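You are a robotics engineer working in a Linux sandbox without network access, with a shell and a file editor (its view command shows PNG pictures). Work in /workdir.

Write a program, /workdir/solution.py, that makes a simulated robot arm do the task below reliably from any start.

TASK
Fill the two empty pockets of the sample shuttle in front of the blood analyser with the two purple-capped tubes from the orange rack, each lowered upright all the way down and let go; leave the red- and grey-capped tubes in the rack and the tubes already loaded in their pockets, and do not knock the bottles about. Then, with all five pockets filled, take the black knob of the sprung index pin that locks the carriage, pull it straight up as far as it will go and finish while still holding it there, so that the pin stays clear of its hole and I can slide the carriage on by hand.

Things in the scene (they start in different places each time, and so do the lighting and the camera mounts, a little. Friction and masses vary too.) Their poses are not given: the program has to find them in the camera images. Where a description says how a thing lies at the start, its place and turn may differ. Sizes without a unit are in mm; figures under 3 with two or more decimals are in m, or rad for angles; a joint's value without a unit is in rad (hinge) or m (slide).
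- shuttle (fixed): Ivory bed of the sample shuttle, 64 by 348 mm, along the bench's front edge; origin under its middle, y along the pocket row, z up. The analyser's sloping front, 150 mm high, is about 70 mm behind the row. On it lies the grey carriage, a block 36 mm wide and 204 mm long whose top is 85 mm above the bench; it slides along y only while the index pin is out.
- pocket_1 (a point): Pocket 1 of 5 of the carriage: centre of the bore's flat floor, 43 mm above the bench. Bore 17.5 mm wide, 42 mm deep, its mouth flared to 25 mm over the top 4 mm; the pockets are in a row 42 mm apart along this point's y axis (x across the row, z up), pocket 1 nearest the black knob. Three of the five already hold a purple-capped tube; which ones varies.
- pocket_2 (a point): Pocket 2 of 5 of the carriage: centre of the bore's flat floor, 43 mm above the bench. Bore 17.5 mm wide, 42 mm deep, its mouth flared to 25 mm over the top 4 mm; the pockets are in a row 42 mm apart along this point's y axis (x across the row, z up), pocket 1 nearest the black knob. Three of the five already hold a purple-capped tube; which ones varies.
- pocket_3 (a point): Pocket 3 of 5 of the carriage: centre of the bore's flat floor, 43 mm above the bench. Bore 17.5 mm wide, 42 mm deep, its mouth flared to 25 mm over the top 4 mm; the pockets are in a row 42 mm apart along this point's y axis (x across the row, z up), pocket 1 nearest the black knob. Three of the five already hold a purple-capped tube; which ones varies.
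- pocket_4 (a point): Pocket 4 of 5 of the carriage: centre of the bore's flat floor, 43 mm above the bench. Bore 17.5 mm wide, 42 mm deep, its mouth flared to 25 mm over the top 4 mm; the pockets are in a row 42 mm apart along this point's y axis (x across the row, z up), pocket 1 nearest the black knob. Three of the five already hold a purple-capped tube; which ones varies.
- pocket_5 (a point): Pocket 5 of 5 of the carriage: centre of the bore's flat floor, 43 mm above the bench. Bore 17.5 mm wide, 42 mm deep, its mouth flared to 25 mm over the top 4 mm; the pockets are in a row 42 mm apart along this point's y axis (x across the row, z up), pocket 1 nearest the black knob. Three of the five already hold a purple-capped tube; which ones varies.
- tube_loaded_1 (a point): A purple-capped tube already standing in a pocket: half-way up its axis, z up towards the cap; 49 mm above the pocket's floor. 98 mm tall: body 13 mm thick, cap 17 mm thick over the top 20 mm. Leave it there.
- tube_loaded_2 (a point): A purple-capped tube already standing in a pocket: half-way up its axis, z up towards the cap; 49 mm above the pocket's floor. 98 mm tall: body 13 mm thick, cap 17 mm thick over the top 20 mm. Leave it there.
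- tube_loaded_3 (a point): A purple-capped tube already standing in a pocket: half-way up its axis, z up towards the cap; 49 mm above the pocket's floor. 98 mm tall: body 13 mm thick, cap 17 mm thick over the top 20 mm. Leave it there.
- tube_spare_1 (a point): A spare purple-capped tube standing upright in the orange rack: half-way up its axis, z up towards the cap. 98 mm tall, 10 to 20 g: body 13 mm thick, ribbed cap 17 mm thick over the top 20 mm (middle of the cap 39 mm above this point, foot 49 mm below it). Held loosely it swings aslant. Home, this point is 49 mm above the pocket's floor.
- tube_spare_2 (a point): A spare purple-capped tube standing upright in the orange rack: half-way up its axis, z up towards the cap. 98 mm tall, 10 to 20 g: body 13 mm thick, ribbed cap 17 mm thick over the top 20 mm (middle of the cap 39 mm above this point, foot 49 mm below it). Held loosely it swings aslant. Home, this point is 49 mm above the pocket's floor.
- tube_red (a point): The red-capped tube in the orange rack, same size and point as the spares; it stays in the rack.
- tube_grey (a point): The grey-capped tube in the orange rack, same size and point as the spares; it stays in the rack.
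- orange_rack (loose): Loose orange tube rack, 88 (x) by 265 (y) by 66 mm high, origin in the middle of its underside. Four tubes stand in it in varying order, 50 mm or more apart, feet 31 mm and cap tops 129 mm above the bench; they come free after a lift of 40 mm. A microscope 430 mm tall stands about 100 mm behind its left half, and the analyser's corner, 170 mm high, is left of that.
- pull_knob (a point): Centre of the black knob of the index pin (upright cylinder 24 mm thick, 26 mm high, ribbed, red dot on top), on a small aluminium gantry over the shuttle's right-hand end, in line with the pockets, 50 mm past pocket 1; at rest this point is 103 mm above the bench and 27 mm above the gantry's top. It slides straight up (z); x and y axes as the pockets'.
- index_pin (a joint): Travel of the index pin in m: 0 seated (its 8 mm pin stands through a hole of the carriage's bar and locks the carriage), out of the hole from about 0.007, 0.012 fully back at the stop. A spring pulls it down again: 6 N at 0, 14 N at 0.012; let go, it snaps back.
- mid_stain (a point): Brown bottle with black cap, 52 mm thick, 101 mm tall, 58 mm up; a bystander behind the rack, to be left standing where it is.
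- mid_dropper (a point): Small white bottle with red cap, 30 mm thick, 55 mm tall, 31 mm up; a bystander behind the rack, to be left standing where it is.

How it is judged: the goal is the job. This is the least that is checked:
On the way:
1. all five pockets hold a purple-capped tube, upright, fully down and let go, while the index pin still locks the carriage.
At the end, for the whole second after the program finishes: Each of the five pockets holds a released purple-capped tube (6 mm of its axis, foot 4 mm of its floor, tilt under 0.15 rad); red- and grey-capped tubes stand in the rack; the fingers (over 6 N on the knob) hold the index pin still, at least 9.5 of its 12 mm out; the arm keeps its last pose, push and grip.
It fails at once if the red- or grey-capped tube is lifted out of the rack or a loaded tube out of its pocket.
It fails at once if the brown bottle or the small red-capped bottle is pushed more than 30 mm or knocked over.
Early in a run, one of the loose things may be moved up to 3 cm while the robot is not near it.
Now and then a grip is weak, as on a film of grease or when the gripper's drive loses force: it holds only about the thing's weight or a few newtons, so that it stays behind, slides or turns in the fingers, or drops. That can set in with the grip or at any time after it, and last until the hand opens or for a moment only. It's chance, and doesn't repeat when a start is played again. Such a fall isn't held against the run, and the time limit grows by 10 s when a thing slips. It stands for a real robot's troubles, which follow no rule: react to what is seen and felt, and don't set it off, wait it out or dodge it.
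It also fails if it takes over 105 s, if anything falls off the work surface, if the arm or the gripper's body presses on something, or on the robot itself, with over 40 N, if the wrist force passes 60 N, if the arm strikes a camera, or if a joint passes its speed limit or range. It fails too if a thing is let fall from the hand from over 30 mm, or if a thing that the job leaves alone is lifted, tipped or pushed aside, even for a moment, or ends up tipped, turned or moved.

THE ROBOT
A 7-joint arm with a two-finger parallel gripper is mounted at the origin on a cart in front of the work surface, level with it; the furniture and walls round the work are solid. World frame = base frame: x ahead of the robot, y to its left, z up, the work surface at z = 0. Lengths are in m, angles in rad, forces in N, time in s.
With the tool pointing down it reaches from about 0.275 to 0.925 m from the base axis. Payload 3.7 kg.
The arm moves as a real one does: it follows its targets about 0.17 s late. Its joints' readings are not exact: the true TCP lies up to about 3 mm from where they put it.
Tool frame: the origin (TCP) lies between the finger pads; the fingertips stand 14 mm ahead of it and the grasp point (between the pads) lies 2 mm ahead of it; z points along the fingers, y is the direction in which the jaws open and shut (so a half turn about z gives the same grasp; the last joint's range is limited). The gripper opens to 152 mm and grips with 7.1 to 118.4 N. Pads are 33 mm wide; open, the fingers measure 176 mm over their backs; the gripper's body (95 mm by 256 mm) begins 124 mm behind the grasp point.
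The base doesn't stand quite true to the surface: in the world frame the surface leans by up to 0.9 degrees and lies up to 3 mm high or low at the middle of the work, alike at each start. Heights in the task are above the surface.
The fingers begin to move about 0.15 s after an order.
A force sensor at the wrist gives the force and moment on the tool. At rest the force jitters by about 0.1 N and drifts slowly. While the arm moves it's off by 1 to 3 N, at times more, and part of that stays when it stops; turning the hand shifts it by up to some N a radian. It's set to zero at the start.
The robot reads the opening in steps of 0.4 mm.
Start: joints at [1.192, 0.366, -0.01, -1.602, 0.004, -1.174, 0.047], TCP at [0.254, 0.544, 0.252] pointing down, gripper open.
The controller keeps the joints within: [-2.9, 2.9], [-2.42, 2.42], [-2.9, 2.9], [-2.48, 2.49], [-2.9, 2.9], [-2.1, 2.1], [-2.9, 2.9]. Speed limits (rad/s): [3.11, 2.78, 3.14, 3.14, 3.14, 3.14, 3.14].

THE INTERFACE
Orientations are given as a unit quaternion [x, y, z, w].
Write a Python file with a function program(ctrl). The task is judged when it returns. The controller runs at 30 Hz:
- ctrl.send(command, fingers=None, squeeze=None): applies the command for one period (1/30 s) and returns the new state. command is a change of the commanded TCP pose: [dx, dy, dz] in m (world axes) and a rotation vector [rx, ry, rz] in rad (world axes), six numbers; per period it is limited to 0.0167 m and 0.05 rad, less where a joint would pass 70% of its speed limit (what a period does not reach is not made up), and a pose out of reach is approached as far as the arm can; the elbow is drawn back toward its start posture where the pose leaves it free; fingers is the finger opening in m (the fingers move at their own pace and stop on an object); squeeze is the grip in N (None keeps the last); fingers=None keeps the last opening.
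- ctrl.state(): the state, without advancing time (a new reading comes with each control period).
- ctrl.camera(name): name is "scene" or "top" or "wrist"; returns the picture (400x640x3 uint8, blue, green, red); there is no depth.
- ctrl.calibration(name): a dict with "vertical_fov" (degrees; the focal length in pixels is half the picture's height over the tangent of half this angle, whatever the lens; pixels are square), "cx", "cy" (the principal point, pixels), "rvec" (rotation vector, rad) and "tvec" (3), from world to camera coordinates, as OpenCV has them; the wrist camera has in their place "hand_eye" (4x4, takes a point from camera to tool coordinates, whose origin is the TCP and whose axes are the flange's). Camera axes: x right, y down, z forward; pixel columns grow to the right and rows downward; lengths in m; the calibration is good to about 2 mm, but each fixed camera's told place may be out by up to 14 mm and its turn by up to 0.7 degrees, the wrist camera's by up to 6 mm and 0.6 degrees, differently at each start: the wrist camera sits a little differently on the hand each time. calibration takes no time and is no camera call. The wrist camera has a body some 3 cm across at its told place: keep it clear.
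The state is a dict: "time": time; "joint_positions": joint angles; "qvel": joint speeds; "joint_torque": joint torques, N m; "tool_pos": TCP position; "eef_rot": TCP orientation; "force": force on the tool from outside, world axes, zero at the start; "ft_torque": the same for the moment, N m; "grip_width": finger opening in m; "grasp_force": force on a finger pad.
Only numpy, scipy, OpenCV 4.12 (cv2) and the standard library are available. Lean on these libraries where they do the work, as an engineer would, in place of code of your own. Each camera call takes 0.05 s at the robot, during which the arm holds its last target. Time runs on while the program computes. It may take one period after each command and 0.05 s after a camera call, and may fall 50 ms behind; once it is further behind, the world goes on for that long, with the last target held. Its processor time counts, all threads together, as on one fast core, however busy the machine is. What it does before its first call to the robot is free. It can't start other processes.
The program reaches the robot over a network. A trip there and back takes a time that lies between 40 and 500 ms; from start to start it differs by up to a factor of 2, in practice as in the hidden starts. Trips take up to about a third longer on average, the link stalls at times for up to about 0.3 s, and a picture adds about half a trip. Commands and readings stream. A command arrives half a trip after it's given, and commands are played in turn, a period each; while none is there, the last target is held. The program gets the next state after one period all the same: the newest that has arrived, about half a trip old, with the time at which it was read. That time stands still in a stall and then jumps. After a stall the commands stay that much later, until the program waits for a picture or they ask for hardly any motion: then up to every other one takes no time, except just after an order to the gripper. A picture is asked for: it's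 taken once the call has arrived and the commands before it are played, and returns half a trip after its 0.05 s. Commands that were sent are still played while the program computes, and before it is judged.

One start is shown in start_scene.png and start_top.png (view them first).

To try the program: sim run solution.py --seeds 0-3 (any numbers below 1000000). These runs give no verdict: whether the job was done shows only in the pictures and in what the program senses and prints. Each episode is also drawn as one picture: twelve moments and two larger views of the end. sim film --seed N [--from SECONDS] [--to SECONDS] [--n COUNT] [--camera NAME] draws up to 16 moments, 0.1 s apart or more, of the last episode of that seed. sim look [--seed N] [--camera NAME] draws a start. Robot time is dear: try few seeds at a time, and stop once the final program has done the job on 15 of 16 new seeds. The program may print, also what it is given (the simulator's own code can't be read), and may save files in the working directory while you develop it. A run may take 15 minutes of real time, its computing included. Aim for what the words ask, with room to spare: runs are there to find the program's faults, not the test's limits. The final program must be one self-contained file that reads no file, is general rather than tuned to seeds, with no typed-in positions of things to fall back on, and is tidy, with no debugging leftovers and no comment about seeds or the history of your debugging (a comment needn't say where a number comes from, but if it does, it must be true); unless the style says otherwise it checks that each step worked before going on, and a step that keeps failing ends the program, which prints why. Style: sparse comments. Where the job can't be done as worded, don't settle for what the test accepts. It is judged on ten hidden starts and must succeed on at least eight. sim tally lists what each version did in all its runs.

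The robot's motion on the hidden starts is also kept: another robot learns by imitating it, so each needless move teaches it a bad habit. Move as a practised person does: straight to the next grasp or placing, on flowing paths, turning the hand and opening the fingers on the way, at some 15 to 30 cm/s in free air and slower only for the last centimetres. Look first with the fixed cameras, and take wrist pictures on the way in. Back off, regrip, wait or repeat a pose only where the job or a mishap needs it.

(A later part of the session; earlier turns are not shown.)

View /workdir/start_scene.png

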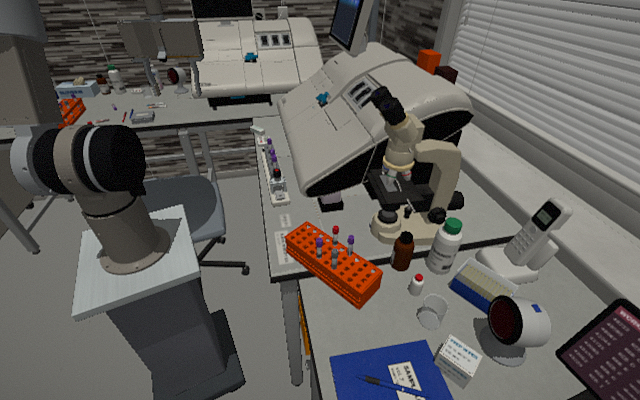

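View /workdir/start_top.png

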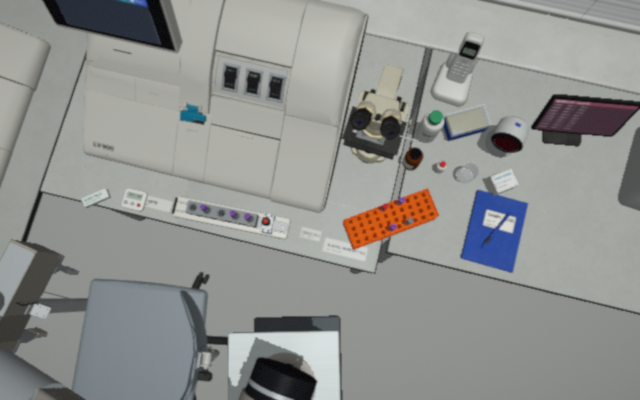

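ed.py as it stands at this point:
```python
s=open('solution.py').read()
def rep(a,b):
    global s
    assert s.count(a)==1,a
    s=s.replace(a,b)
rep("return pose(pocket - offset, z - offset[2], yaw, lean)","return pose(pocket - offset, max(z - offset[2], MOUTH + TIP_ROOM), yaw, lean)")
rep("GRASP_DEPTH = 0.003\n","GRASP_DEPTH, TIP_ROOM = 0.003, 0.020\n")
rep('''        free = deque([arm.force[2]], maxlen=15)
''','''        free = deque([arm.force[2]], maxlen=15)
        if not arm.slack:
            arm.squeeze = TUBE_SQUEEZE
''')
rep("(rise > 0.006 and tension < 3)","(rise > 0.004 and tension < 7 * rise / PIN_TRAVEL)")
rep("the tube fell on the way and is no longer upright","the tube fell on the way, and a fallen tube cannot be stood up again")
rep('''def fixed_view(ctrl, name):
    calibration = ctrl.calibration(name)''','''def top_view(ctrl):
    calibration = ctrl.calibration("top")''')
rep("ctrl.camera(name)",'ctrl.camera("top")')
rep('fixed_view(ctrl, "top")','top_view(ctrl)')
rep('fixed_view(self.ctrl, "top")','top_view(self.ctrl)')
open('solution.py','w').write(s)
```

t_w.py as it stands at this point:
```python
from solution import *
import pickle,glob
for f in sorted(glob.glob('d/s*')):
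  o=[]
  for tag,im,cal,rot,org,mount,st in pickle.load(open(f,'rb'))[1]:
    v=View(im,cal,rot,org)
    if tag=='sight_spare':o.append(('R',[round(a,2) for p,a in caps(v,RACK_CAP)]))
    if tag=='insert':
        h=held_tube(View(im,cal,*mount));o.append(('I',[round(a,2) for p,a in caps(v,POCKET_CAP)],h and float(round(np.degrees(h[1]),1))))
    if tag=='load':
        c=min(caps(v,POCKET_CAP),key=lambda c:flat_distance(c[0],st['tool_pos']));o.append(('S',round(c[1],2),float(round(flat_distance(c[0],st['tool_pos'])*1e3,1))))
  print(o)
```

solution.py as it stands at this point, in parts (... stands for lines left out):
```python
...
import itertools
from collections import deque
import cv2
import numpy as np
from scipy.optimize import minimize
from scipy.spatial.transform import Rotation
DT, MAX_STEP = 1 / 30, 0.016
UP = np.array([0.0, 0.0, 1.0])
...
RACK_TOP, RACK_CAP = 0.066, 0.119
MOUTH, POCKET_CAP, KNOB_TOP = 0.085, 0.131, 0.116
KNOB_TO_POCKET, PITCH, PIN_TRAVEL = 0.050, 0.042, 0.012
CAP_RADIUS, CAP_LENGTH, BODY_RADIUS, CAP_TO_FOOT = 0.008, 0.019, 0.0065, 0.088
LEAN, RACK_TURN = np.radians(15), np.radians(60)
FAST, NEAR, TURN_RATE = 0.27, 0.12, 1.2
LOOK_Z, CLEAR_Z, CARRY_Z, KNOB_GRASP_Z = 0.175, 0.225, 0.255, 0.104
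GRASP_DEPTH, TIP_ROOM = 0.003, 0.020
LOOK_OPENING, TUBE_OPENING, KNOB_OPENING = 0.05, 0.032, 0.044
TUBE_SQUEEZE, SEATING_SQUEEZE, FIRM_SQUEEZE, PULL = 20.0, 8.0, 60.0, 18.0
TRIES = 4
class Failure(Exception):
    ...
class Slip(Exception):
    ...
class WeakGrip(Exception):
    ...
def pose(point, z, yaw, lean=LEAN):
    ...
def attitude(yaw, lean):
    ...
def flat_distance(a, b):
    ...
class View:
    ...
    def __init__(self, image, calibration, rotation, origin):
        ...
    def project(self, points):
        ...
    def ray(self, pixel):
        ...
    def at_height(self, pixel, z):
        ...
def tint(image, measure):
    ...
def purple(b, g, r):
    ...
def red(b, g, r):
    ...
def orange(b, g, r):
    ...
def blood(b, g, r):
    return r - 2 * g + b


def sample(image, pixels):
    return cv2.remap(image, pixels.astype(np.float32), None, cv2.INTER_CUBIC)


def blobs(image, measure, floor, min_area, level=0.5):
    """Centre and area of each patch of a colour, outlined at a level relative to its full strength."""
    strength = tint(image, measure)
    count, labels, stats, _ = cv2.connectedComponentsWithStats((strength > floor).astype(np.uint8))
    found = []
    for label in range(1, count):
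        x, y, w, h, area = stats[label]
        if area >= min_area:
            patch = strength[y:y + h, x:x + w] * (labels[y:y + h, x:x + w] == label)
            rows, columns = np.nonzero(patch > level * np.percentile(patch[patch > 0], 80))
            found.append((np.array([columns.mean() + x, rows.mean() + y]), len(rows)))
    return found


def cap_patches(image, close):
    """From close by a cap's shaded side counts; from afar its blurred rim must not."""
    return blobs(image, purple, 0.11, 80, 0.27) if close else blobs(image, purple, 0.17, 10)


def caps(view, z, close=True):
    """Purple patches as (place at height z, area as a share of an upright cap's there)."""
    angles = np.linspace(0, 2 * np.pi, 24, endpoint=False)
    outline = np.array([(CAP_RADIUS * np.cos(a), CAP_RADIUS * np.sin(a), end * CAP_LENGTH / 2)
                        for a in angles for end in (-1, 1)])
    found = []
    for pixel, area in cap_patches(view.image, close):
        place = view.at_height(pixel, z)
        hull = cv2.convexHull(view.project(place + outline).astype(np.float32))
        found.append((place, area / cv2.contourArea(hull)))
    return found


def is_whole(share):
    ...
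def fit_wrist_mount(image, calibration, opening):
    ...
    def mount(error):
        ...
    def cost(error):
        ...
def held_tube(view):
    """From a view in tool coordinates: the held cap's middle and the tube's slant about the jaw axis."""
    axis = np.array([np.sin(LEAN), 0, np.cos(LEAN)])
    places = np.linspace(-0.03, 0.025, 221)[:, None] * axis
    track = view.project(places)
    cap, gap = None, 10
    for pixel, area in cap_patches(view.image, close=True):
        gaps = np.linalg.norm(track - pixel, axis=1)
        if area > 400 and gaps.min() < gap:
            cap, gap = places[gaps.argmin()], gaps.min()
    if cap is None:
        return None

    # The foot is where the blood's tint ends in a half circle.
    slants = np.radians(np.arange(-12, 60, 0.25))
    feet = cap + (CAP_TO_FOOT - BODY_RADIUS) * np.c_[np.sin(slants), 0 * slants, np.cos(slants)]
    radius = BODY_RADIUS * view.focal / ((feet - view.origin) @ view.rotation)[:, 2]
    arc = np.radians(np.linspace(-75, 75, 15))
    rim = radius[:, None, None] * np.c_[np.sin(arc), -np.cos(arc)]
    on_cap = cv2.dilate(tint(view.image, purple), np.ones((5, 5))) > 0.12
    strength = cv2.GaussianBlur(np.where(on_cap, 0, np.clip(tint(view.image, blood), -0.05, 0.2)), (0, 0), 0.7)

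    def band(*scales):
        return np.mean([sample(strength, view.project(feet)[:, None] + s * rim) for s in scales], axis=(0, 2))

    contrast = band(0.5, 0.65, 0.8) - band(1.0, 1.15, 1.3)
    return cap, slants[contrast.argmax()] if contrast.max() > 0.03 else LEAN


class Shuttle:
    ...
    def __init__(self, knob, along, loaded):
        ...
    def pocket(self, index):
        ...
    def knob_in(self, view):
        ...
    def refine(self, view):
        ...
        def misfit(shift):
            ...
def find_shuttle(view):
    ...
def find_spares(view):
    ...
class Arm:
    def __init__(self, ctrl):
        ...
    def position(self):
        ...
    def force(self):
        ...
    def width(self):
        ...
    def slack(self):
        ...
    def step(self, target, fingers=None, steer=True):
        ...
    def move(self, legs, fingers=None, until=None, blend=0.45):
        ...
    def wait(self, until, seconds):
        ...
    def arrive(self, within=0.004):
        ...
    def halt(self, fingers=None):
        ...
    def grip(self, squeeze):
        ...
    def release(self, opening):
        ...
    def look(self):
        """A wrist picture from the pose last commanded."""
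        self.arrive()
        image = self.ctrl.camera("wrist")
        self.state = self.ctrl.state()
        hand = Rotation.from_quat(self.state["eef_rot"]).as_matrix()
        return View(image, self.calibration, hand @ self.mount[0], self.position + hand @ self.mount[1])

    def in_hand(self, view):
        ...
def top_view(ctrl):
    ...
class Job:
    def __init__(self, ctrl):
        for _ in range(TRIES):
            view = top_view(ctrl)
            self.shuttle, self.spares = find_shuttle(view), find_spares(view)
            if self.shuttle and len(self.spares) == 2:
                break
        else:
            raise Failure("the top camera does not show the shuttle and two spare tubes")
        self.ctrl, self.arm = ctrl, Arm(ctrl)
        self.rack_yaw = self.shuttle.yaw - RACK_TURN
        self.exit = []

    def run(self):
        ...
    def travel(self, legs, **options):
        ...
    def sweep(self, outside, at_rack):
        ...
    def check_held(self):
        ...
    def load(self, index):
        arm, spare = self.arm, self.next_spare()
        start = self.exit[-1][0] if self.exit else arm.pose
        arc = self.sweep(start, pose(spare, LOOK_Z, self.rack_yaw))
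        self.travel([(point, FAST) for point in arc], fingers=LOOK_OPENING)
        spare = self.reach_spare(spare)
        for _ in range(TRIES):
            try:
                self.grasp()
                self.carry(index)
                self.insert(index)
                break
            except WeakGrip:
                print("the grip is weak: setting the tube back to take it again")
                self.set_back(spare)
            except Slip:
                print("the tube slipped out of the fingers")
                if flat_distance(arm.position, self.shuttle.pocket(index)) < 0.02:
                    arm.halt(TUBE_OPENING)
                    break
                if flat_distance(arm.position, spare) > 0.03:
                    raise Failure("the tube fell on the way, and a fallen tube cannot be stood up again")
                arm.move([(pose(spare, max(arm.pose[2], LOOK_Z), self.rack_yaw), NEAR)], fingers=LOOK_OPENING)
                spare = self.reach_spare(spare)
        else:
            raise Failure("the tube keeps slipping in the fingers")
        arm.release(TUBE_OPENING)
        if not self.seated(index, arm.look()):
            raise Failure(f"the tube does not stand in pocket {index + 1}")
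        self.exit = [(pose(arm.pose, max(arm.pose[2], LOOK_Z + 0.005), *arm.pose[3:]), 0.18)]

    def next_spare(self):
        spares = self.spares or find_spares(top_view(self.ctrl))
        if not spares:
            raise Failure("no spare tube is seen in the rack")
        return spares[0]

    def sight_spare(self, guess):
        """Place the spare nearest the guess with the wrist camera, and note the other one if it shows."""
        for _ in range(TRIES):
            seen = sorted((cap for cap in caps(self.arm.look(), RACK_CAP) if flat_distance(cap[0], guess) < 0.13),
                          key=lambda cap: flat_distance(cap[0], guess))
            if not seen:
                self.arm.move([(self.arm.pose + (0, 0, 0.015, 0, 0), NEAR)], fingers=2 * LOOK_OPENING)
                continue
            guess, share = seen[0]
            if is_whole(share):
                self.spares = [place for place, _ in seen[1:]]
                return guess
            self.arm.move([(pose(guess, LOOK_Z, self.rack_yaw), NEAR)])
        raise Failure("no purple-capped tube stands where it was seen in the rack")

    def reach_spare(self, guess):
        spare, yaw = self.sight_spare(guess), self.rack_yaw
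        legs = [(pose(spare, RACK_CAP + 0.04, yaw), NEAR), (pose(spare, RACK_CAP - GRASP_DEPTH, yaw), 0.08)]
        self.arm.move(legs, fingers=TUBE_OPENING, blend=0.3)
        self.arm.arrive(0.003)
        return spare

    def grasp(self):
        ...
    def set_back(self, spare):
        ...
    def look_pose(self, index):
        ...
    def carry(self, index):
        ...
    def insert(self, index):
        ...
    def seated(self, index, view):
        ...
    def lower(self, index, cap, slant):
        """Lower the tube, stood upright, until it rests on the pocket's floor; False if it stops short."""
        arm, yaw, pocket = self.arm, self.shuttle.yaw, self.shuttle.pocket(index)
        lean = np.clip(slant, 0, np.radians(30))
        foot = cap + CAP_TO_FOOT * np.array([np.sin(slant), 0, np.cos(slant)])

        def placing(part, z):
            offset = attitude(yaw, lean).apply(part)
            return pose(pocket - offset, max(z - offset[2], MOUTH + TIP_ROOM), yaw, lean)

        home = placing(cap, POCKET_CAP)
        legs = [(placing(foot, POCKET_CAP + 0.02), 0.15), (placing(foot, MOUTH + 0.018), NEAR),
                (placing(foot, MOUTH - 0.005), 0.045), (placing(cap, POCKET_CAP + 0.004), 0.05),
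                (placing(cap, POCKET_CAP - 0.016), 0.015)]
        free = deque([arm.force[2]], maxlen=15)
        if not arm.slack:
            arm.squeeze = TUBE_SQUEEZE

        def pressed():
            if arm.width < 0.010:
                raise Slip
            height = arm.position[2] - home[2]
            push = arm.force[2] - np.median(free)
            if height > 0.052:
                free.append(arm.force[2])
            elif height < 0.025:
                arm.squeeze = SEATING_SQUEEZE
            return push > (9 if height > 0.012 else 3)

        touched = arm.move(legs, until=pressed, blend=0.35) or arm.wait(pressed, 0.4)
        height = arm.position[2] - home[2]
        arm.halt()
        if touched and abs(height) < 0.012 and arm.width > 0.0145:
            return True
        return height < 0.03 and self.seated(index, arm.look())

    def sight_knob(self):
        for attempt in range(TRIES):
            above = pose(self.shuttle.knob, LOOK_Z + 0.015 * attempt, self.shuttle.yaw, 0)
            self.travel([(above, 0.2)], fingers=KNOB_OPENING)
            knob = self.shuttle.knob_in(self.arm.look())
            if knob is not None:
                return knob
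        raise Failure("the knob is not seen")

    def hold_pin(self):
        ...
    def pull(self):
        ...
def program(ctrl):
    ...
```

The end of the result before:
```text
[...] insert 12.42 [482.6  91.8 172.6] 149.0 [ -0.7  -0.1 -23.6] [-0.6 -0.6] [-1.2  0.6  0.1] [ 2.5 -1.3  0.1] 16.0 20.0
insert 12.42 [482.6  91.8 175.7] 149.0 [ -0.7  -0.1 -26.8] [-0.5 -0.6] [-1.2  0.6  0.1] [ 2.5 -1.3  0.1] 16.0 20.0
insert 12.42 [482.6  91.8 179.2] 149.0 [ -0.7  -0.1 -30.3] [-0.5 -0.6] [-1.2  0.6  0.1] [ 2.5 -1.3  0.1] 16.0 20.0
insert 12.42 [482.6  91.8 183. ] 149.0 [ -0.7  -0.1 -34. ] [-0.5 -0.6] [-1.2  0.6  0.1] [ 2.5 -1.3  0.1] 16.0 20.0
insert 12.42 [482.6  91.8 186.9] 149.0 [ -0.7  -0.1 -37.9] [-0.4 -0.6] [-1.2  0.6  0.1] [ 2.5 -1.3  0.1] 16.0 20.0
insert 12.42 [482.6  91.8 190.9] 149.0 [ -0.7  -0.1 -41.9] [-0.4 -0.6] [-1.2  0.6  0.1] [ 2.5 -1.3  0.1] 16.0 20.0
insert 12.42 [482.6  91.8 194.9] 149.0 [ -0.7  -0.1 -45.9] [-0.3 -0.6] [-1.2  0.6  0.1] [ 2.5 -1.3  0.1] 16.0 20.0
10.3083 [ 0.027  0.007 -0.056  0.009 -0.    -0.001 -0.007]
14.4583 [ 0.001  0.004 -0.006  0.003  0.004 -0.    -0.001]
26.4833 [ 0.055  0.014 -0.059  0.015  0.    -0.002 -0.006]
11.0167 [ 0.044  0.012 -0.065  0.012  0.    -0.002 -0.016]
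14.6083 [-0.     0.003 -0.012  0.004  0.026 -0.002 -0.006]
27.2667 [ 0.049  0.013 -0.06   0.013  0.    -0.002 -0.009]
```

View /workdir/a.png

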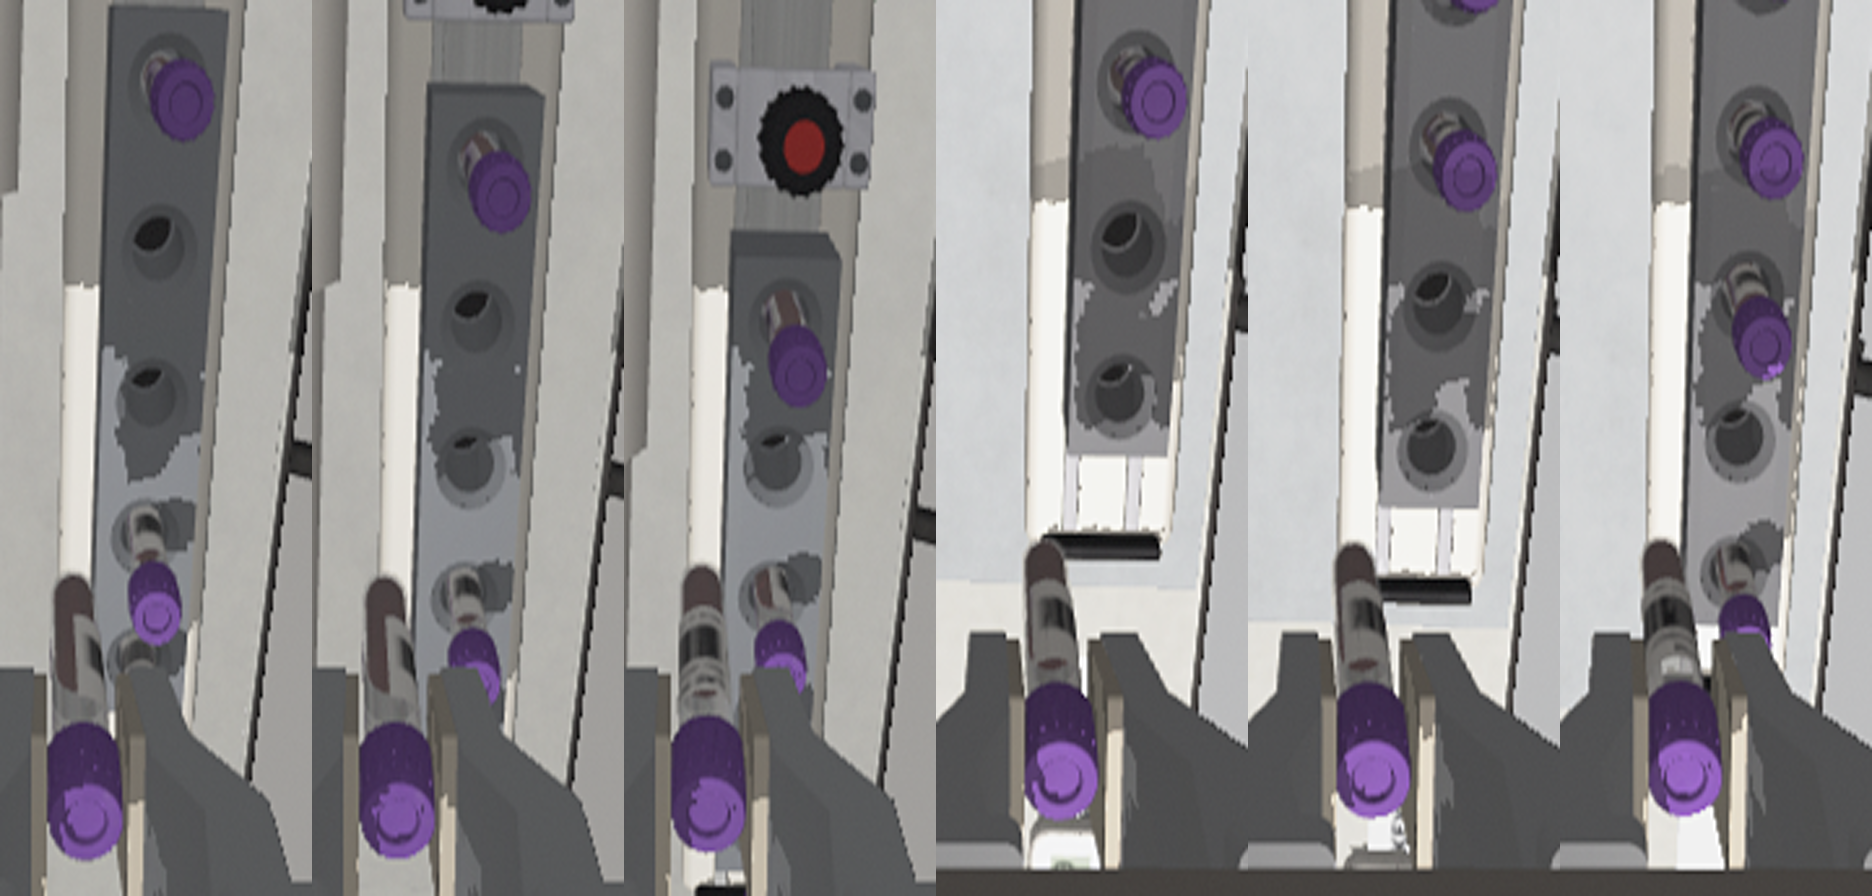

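```bash
cd /workdir; mv d/s* old/; sim run dev.py --seeds 2000 | grep -v drawn; cat > p9.py <<'E'
import pickle,cv2,numpy as np,glob
from solution import *
o=[]
for f in sorted(glob.glob('d/s*')):
  for tag,im,cal,rot,org,mount,st in pickle.load(open(f,'rb'))[1][:7]:
    z=im[100:280,300:400];J=lambda t:cv2.applyColorMap(t.clip(0,255).astype(np.uint8),cv2.COLORMAP_JET)
    o.append(np.vstack([z,J(tint(z,purple)*400),J((tint(z,blood)+.05)*1000)]))
cv2.imwrite('a.png',cv2.resize(np.hstack(o),None,fx=2.7,fy=2.7,interpolation=0))
for f in sorted(glob.glob('old/s*')):
  log,P=pickle.load(open(f,'rb'))
  for tag,im,cal,rot,org,mount,st in P:
    if tag=='load':
        v=View(im,cal,rot,org);R=Rotation.from_quat(st['eef_rot']).as_matrix();y=R[:,1];x=np.cross(UP,y);x/=np.linalg.norm(x)
        L=[l for l in log if l[0]=='lower' and l[3]['time']<st['time'] and l[3]['tool_pos'][2]>.16][-1][3]['tool_pos']
        c=[p for p,a in caps(v,POCKET_CAP) if is_whole(a)]+[v.at_height(p,KNOB_TOP) for p,a in blobs(im,red,.3,80) if 20<p[1]<150 and 300<p[0]<380]
        print(f[4:],[(round(float((p-L)@x*1e3),1),round(float((p-L)@y*1e3),1)) for p in c])
E
python3 p9.py
```

View /workdir/a.png

```text
seed 2000: ran (25.87 s)
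  peaks (forces smoothed over 0.04 s; joint_speed as a share of its limit): {'wrist_N': 15.68, 'joint_speed': 0.3}
  printed:
      caps [([0.4195, -0.3556], 0.99)]
      held (np.float64(-8.9), np.float64(-9.2))
      shift [ -6.1 -11.3] [([-0.3, 91.5], 1.05), ([0.3, 218.5], 1.01), ([26.2, 275.2], 2.28)] None
      lower 3 False z 140.4 maxF on way [0.9 1.3 5.4] end [ 0.6  1.9 13.4] t 11.9
    the tube caught on the pocket's mouth
      held (np.float64(-8.2), np.float64(28.0))
      shift [-0.9 -1.6] [([0.0, 92.0], 1.04), ([0.8, 214.3], 0.6), ([21.4, 263.0], 3.05)] None
      lower 3 True z 116.6 maxF on way [0.8 1.5 1.1] end [-0.5  0.6 15. ] t 17.4
      caps [([0.4888, -0.3885], 0.83)]
      caps [([0.4876, -0.3886], 0.75)]
      caps [([0.488, -0.3886], 0.76)]
      caps [([0.4884, -0.3885], 0.77)]
    stopped: no purple-capped tube stands where it was seen in the rack
    d/s224734922.pkl
      carry grip min 19.996265871450305
1 run
s223887029.pkl [(41.2, 1.5), (-0.6, -0.9)]
s223887029.pkl [(83.4, 2.2), (40.8, 1.7), (-0.3, -0.4)]
s223888289.pkl [(83.4, 2.0), (0.9, 1.5)]
s223888289.pkl [(83.5, 1.9), (40.9, 1.8), (0.4, 2.3)]
s223890167.pkl [(41.6, 0.2), (1.1, -1.0)]
s223890167.pkl [(0.6, 0.6), (49.2, 1.4)]
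s223900440.pkl [(-0.5, 0.4), (91.3, 1.9)]
s223900440.pkl [(0.5, 0.3), (49.1, 0.9)]
s224023085.pkl [(0.9, 1.3), (91.8, 1.0)]
s224023085.pkl [(-0.3, 2.0)]
s224031823.pkl [(84.0, 1.3), (41.5, 1.1), (-0.8, 0.6)]
s224031823.pkl [(-0.8, 1.8), (48.3, 1.3)]
s224032473.pkl [(42.3, 1.0), (-1.2, 0.4)]
s224032473.pkl [(82.8, 1.6), (40.2, 1.6), (0.1, 1.4)]
s224032503.pkl [(39.1, 0.9), (-2.7, 0.3)]
s224032503.pkl [(39.3, 0.3), (-2.4, 0.4), (90.2, 0.9)]
s224187748.pkl [(81.8, 2.4), (-6.0, 1.2)]
s224194157.pkl [(82.5, 1.9), (-0.1, 1.1)]
s224378861.pkl [(82.6, 1.2), (-0.7, -0.0)]
s224378861.pkl [(84.8, 1.5), (42.1, 1.4), (-2.9, 1.8)]
s224395884.pkl [(84.6, -0.5), (42.0, -0.6), (0.6, -0.2)]
s224395884.pkl [(40.5, 0.1), (0.2, -1.1), (91.1, 0.5)]
s224646461.pkl [(84.9, 0.6), (1.4, -0.3)]
s224646461.pkl [(41.8, 0.5), (0.9, 0.7), (92.4, 1.2)]
s224648762.pkl [(83.6, 0.1), (0.4, -0.2)]
s224648762.pkl [(82.4, 0.5), (39.8, 0.3), (-1.3, -1.4)]
```

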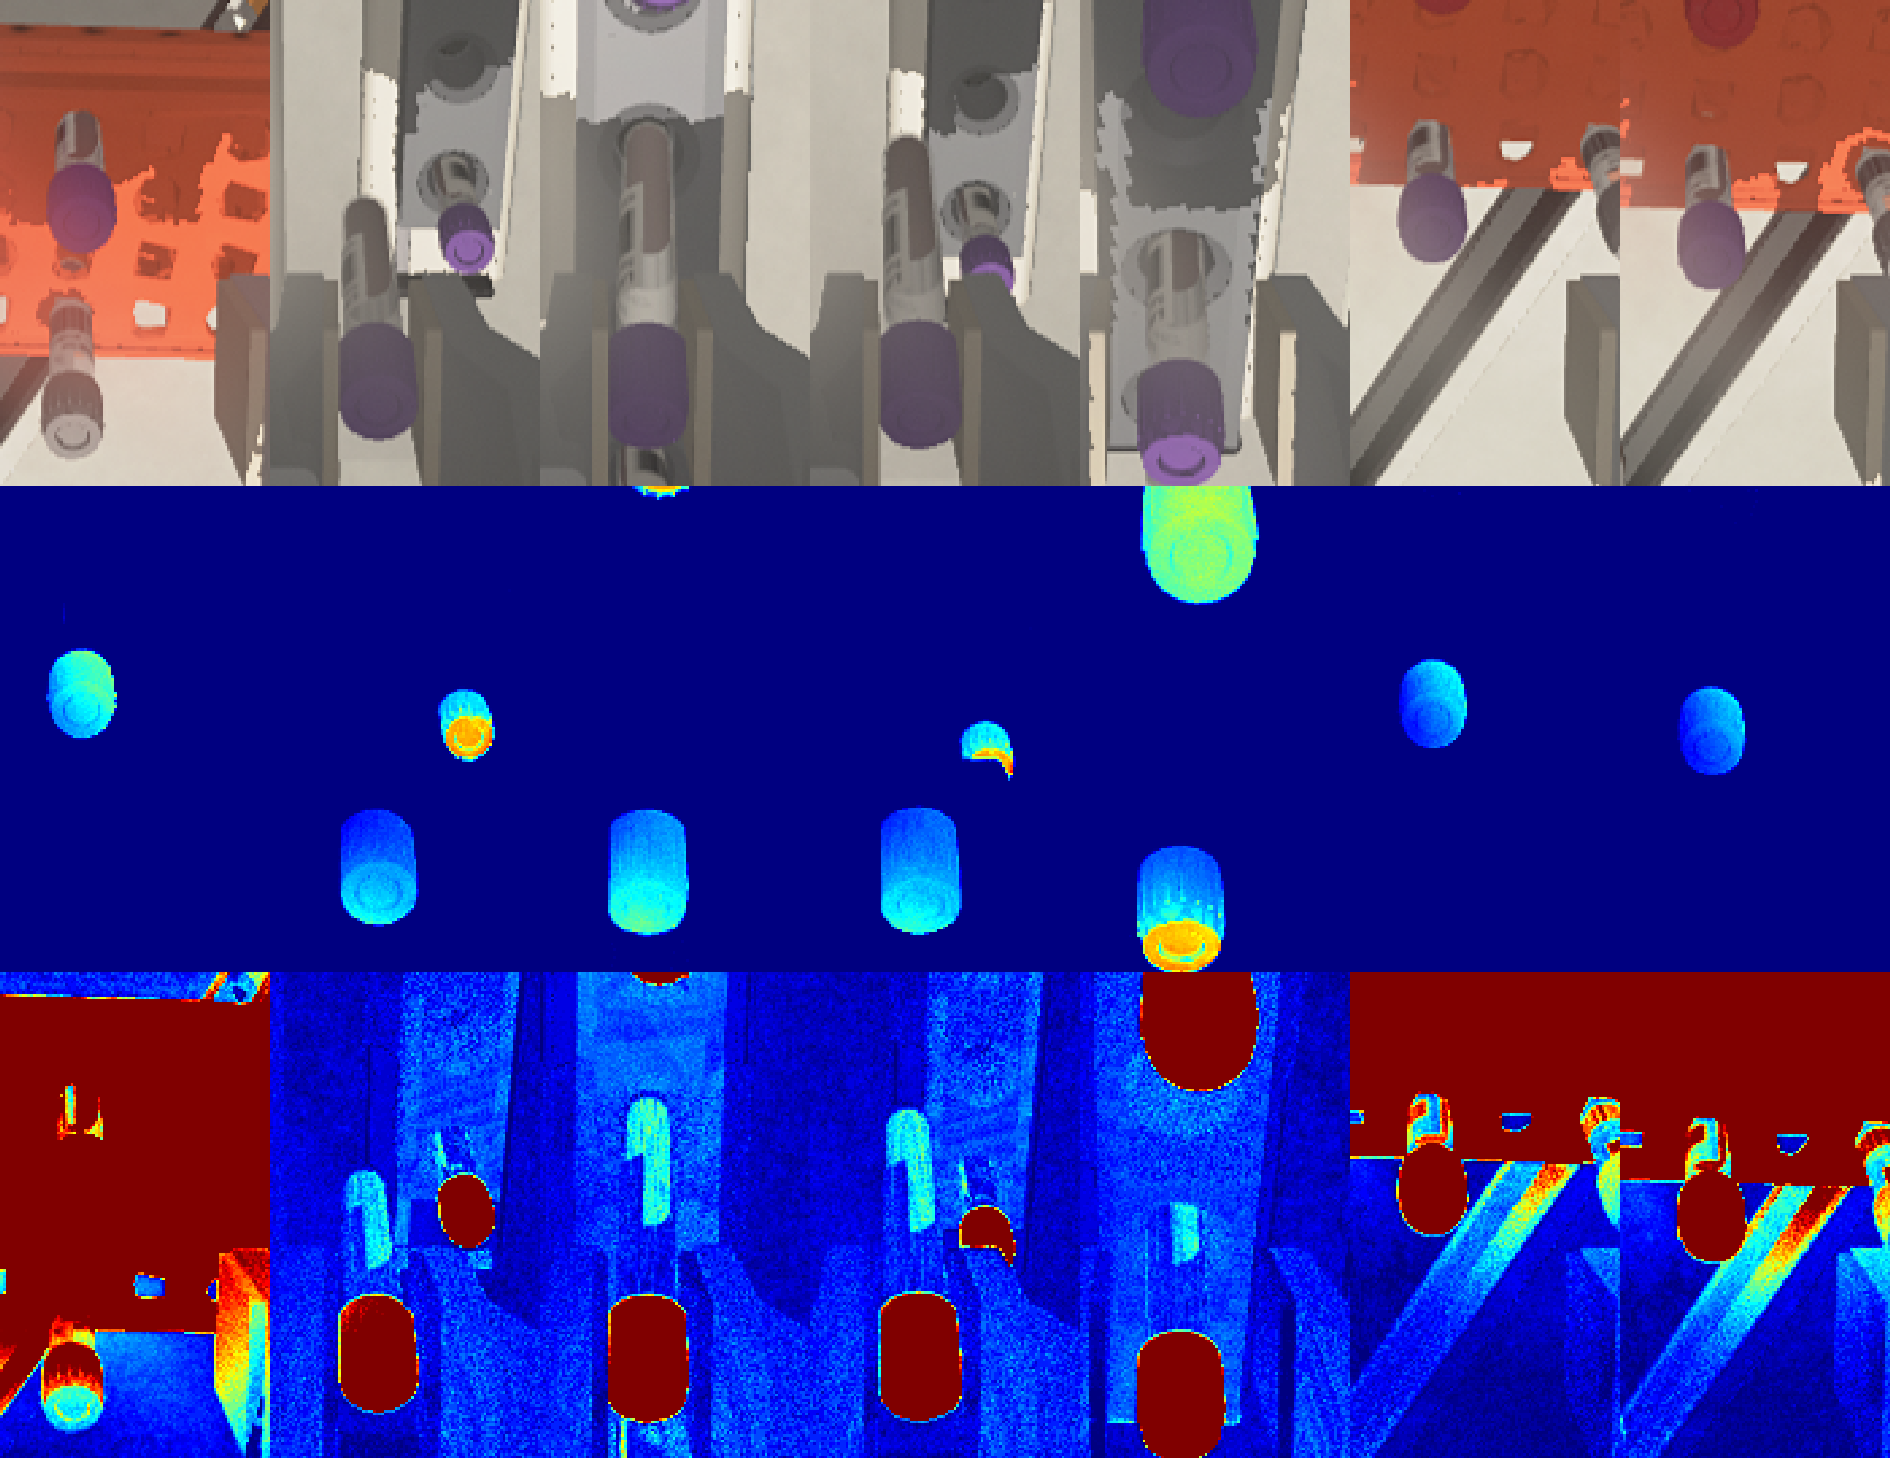

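```bash
cd /workdir; cat > ed.py <<'E'
s=open('solution.py').read()
def rep(a,b):
    global s
    assert s.count(a)==1,a
    s=s.replace(a,b)
def between(a,b,new):
    global s
    i=s.index(a); j=s.index(b,i); s=s[:i]+new+s[j:]
rep('''def blobs(image, measure, floor, min_area, level=0.5):
    """Centre and area of each patch of a colour, outlined at a level relative to its full strength."""''','''def blobs(image, measure, floor, min_area):
    """Centre and area of each patch of a colour, outlined at half its strength."""''')
rep("patch > level * np.percentile","patch > 0.5 * np.percentile")
between("def cap_patches","def caps(",'''def close_caps(image):
    """Like blobs, but each cap is grown into its faint parts: shade or a smear on the lens pales them."""
    strength = cv2.medianBlur(tint(image, purple), 3)
    not_red = tint(image, red) < 0
    count, labels, stats, _ = cv2.connectedComponentsWithStats(((strength > 0.1) & not_red).astype(np.uint8))
    found, taken = [], np.zeros(strength.shape, bool)
    for label in sorted(range(1, count), key=lambda label: -stats[label, 4]):
        x, y, w, h, area = stats[label]
        if area < 40:
            break
        left, top = max(x - 25, 0), max(y - 25, 0)
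        window = np.s_[top:y + h + 25, left:x + w + 25]
        core = labels[window] == label
        if taken[window][core].any():
            continue
        level = np.clip(0.35 * np.median(strength[window][core]), 0.04, 0.13)
        _, grown = cv2.connectedComponents((strength[window] > level).astype(np.uint8))
        patch = grown == np.bincount(grown[core], minlength=2)[1:].argmax() + 1
        taken[window] |= patch
        rows, columns = np.nonzero(patch)
        found.append((np.array([columns.mean() + left, rows.mean() + top]), len(rows)))
    return found


''')
rep("in cap_patches(view.image, close):","in close_caps(view.image) if close else blobs(view.image, purple, 0.17, 10):")
rep("cap_patches(view.image, close=True)","close_caps(view.image)")
rep('''    on_cap = cv2.dilate(tint(view.image, purple), np.ones((5, 5))) > 0.12
    strength = cv2.GaussianBlur(np.where(on_cap, 0, np.clip(tint(view.image, blood), -0.05, 0.2)), (0, 0), 0.7)
''','''    strength = tint(view.image, blood)
    on_cap = cv2.medianBlur(((tint(view.image, purple) > 0.04) & (strength > 0.13)).astype(np.uint8), 5)
    strength[cv2.dilate(on_cap, np.ones((7, 7))) > 0] = 0
    strength = cv2.GaussianBlur(np.clip(strength, -0.05, 0.2), (0, 0), 0.7)
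''')
rep("np.arange(-12, 60, 0.25)","np.arange(-5, 60, 0.25)")
rep('''        for _ in range(TRIES):
            seen = sorted(''','''        for attempt in range(TRIES):
            seen = sorted(''')
rep('''            guess, share = seen[0]
            if is_whole(share):''','''            guess, share = seen[0]
            in_plain_view = attempt > 0 and flat_distance(guess, self.arm.pose) < 0.005
            if is_whole(share) or (in_plain_view and share > 0.6):''')
rep('''        free = deque([arm.force[2]], maxlen=15)
''','''        free, pushes = deque([arm.force[2]], maxlen=15), deque([0.0], maxlen=2)
''')
rep('''            if height > 0.052:''','''            if arm.fresh:
                pushes.append(push)
            if height > 0.052:''')
rep("            return push > (9 if height > 0.012 else 3)\n","            return min(pushes) > 10 if height > 0.012 else push > 3\n")
rep("        self.arrive()\n        image","        self.arrive(0.003)\n        image")
open('solution.py','w').write(s)
E
python3 ed.py; cat > t_w.py <<'E'
from solution import *
import pickle,glob,time
mx=0;T=0
for f in sorted(glob.glob('old/s*')+glob.glob('d/s*')):
  o=[]
  for tag,im,cal,rot,org,mount,st in pickle.load(open(f,'rb'))[1]:
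    v=View(im,cal,rot,org)
    if tag=='sight_spare':
        o.append(('R',[round(a,2) for p,a in caps(v,RACK_CAP)]))
        m=cv2.erode((tint(im,red)>.3).astype(np.uint8),np.ones((3,3)))>0
        if m.sum()>100: mx=max(mx,np.percentile(tint(im,purple)[m],95))
    if tag=='insert' and st['tool_pos'][2]>.23:
        t=time.process_time();h=held_tube(View(im,cal,*mount));T=max(T,time.process_time()-t);o.append(('I',[round(a,2) for p,a in caps(v,POCKET_CAP)],h and float(round(np.degrees(h[1]),1))))
    if tag=='load':
        c=min(caps(v,POCKET_CAP),key=lambda c:flat_distance(c[0],st['tool_pos']));o.append(('S',round(c[1],2)))
  print(f[-10:-4],str(o).replace("'",""))
print('red max purple',mx,T)
E
python3 t_w.py
```

```text
734922 [(R, [1.0]), (I, [2.69, 1.05, 1.0], 14.8), (I, [3.19, 1.04, 0.61], 28.0), (S, 1.08), (R, [1.0]), (R, [1.02]), (R, [1.01]), (R, [1.0])]
571392 [(R, [1.06, 0.95]), (I, [2.81, 1.05, 1.05], 15.0), (I, [1.02, 0.81, 0.2], None)]
592458 [(R, [0.99, 0.37]), (I, [2.81, 1.03, 1.03], 14.8), (R, [1.0]), (I, [2.7, 1.3, 1.04], 14.8), (I, [1.05], None)]
596164 [(R, [1.04, 0.43]), (I, [2.74, 1.09, 0.59], 15.0), (R, [1.05]), (I, [2.71, 1.08, 1.24, 1.08], 14.8), (I, [1.08, 1.05, 0.16], None)]
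600542 [(R, [1.04, 1.04]), (I, [2.73, 1.05, 1.06, 0.12], 15.0), (R, [1.02]), (I, [2.67, 1.29, 1.05], 15.0), (I, [1.04, 0.66], None)]
705888 [(R, [0.99, 0.37]), (I, [2.81, 1.03, 1.03], 14.8), (R, [1.0]), (I, [2.7, 1.05, 0.86], 15.0)]
706819 [(R, [1.04, 0.43]), (I, [2.74, 1.09, 0.59], 15.0), (R, [1.04]), (I, [2.72, 1.08, 1.08, 0.7], 15.0)]
718662 [(R, [1.04, 1.04]), (I, [2.73, 1.05, 1.06, 0.12], 15.0), (R, [1.02]), (I, [2.62, 1.05, 0.77], 12.5)]
727347 [(R, [1.06, 0.95]), (I, [2.81, 1.05, 1.05], 15.0), (R, [1.02]), (R, [1.02]), (I, [2.65, 1.05, 0.7], 14.8)]
887029 [(R, [1.05, 1.03]), (I, [2.76, 1.06, 0.11], 14.0), (S, 1.06), (R, [1.03]), (I, [2.73, 1.04, 1.03, 0.63], 14.3), (S, 1.07)]
888289 [(R, [1.02, 0.26]), (I, [2.68, 1.06], 14.8), (S, 1.04), (R, [1.03]), (I, [2.61, 1.03, 1.06, 0.59], 14.8), (S, 1.06)]
890167 [(R, [1.04, 1.02]), (I, [2.78, 1.04, 0.95], 14.8), (S, 1.07), (R, [1.02]), (I, [2.74, 0.77], 15.0), (S, 1.07)]
900440 [(R, [1.04]), (I, [2.59, 0.62], 13.5), (S, 1.07), (R, [1.02]), (I, [2.64, 0.69], 15.0), (S, 1.07)]
023085 [(R, [1.03, 1.03]), (I, [2.8, 0.79, 0.24], 14.0), (S, 1.06), (R, [1.04]), (I, [2.73, 0.91], 14.5), (S, 1.06)]
031823 [(R, [1.02, 1.04]), (I, [2.75, 1.05, 1.07], 14.5), (S, 1.08), (R, [1.06]), (I, [2.68, 0.55], 15.2), (S, 1.08)]
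032473 [(R, [1.02, 0.99]), (I, [2.73, 1.06], 14.8), (S, 1.05), (R, [0.99]), (I, [2.64, 1.07, 1.07, 0.84], 15.2), (S, 1.05)]
032503 [(R, [1.04, 1.05]), (I, [2.73, 1.09, 0.76], 15.2), (S, 1.07), (R, [1.02]), (I, [2.73, 1.08, 0.76], 15.5), (S, 1.08)]
127721 [(R, [1.03, 1.01]), (I, [2.75, 1.05, 1.02], 14.0)]
187748 [(R, [1.03, 1.05]), (R, [1.02, 1.03]), (I, [2.67, 1.05], 16.2), (S, 1.04), (R, [1.02]), (R, [1.03])]
194157 [(R, [1.02, 0.09]), (R, [1.03, 1.03, 0.31]), (I, [2.63, 1.06], 14.8), (S, 1.05), (R, [1.0])]
378861 [(R, [1.03, 1.05]), (I, [2.72, 1.05], 15.0), (I, [2.9, 1.04], 14.5), (S, 1.04), (R, [1.02]), (I, [2.3, 1.05, 1.06, 0.58], 3.5), (S, 1.08)]
395884 [(R, [1.03, 1.01]), (I, [2.74, 1.05, 1.02], 14.3), (I, [3.37, 1.05, 1.01], 15.5), (S, 1.03), (R, [0.98]), (R, [0.97]), (I, [2.65, 1.02, 0.61], 15.2), (S, 1.05)]
646461 [(R, [1.04, 1.05]), (I, [2.8, 1.09, 1.08], 14.0), (I, [2.77, 1.08, 0.69], 13.5), (S, 1.08), (R, [1.04]), (I, [2.76, 1.07, 0.73, 0.17], 14.8), (S, 1.07)]
648762 [(R, [1.06, 0.23]), (I, [2.73, 1.1], 14.5), (I, [2.7, 1.07, 0.11], 14.0), (S, 1.06), (R, [1.0]), (I, [2.65, 1.07, 1.08, 0.51], 14.3), (S, 1.08)]
red max purple 0.054397374 0.04092843499999965
```

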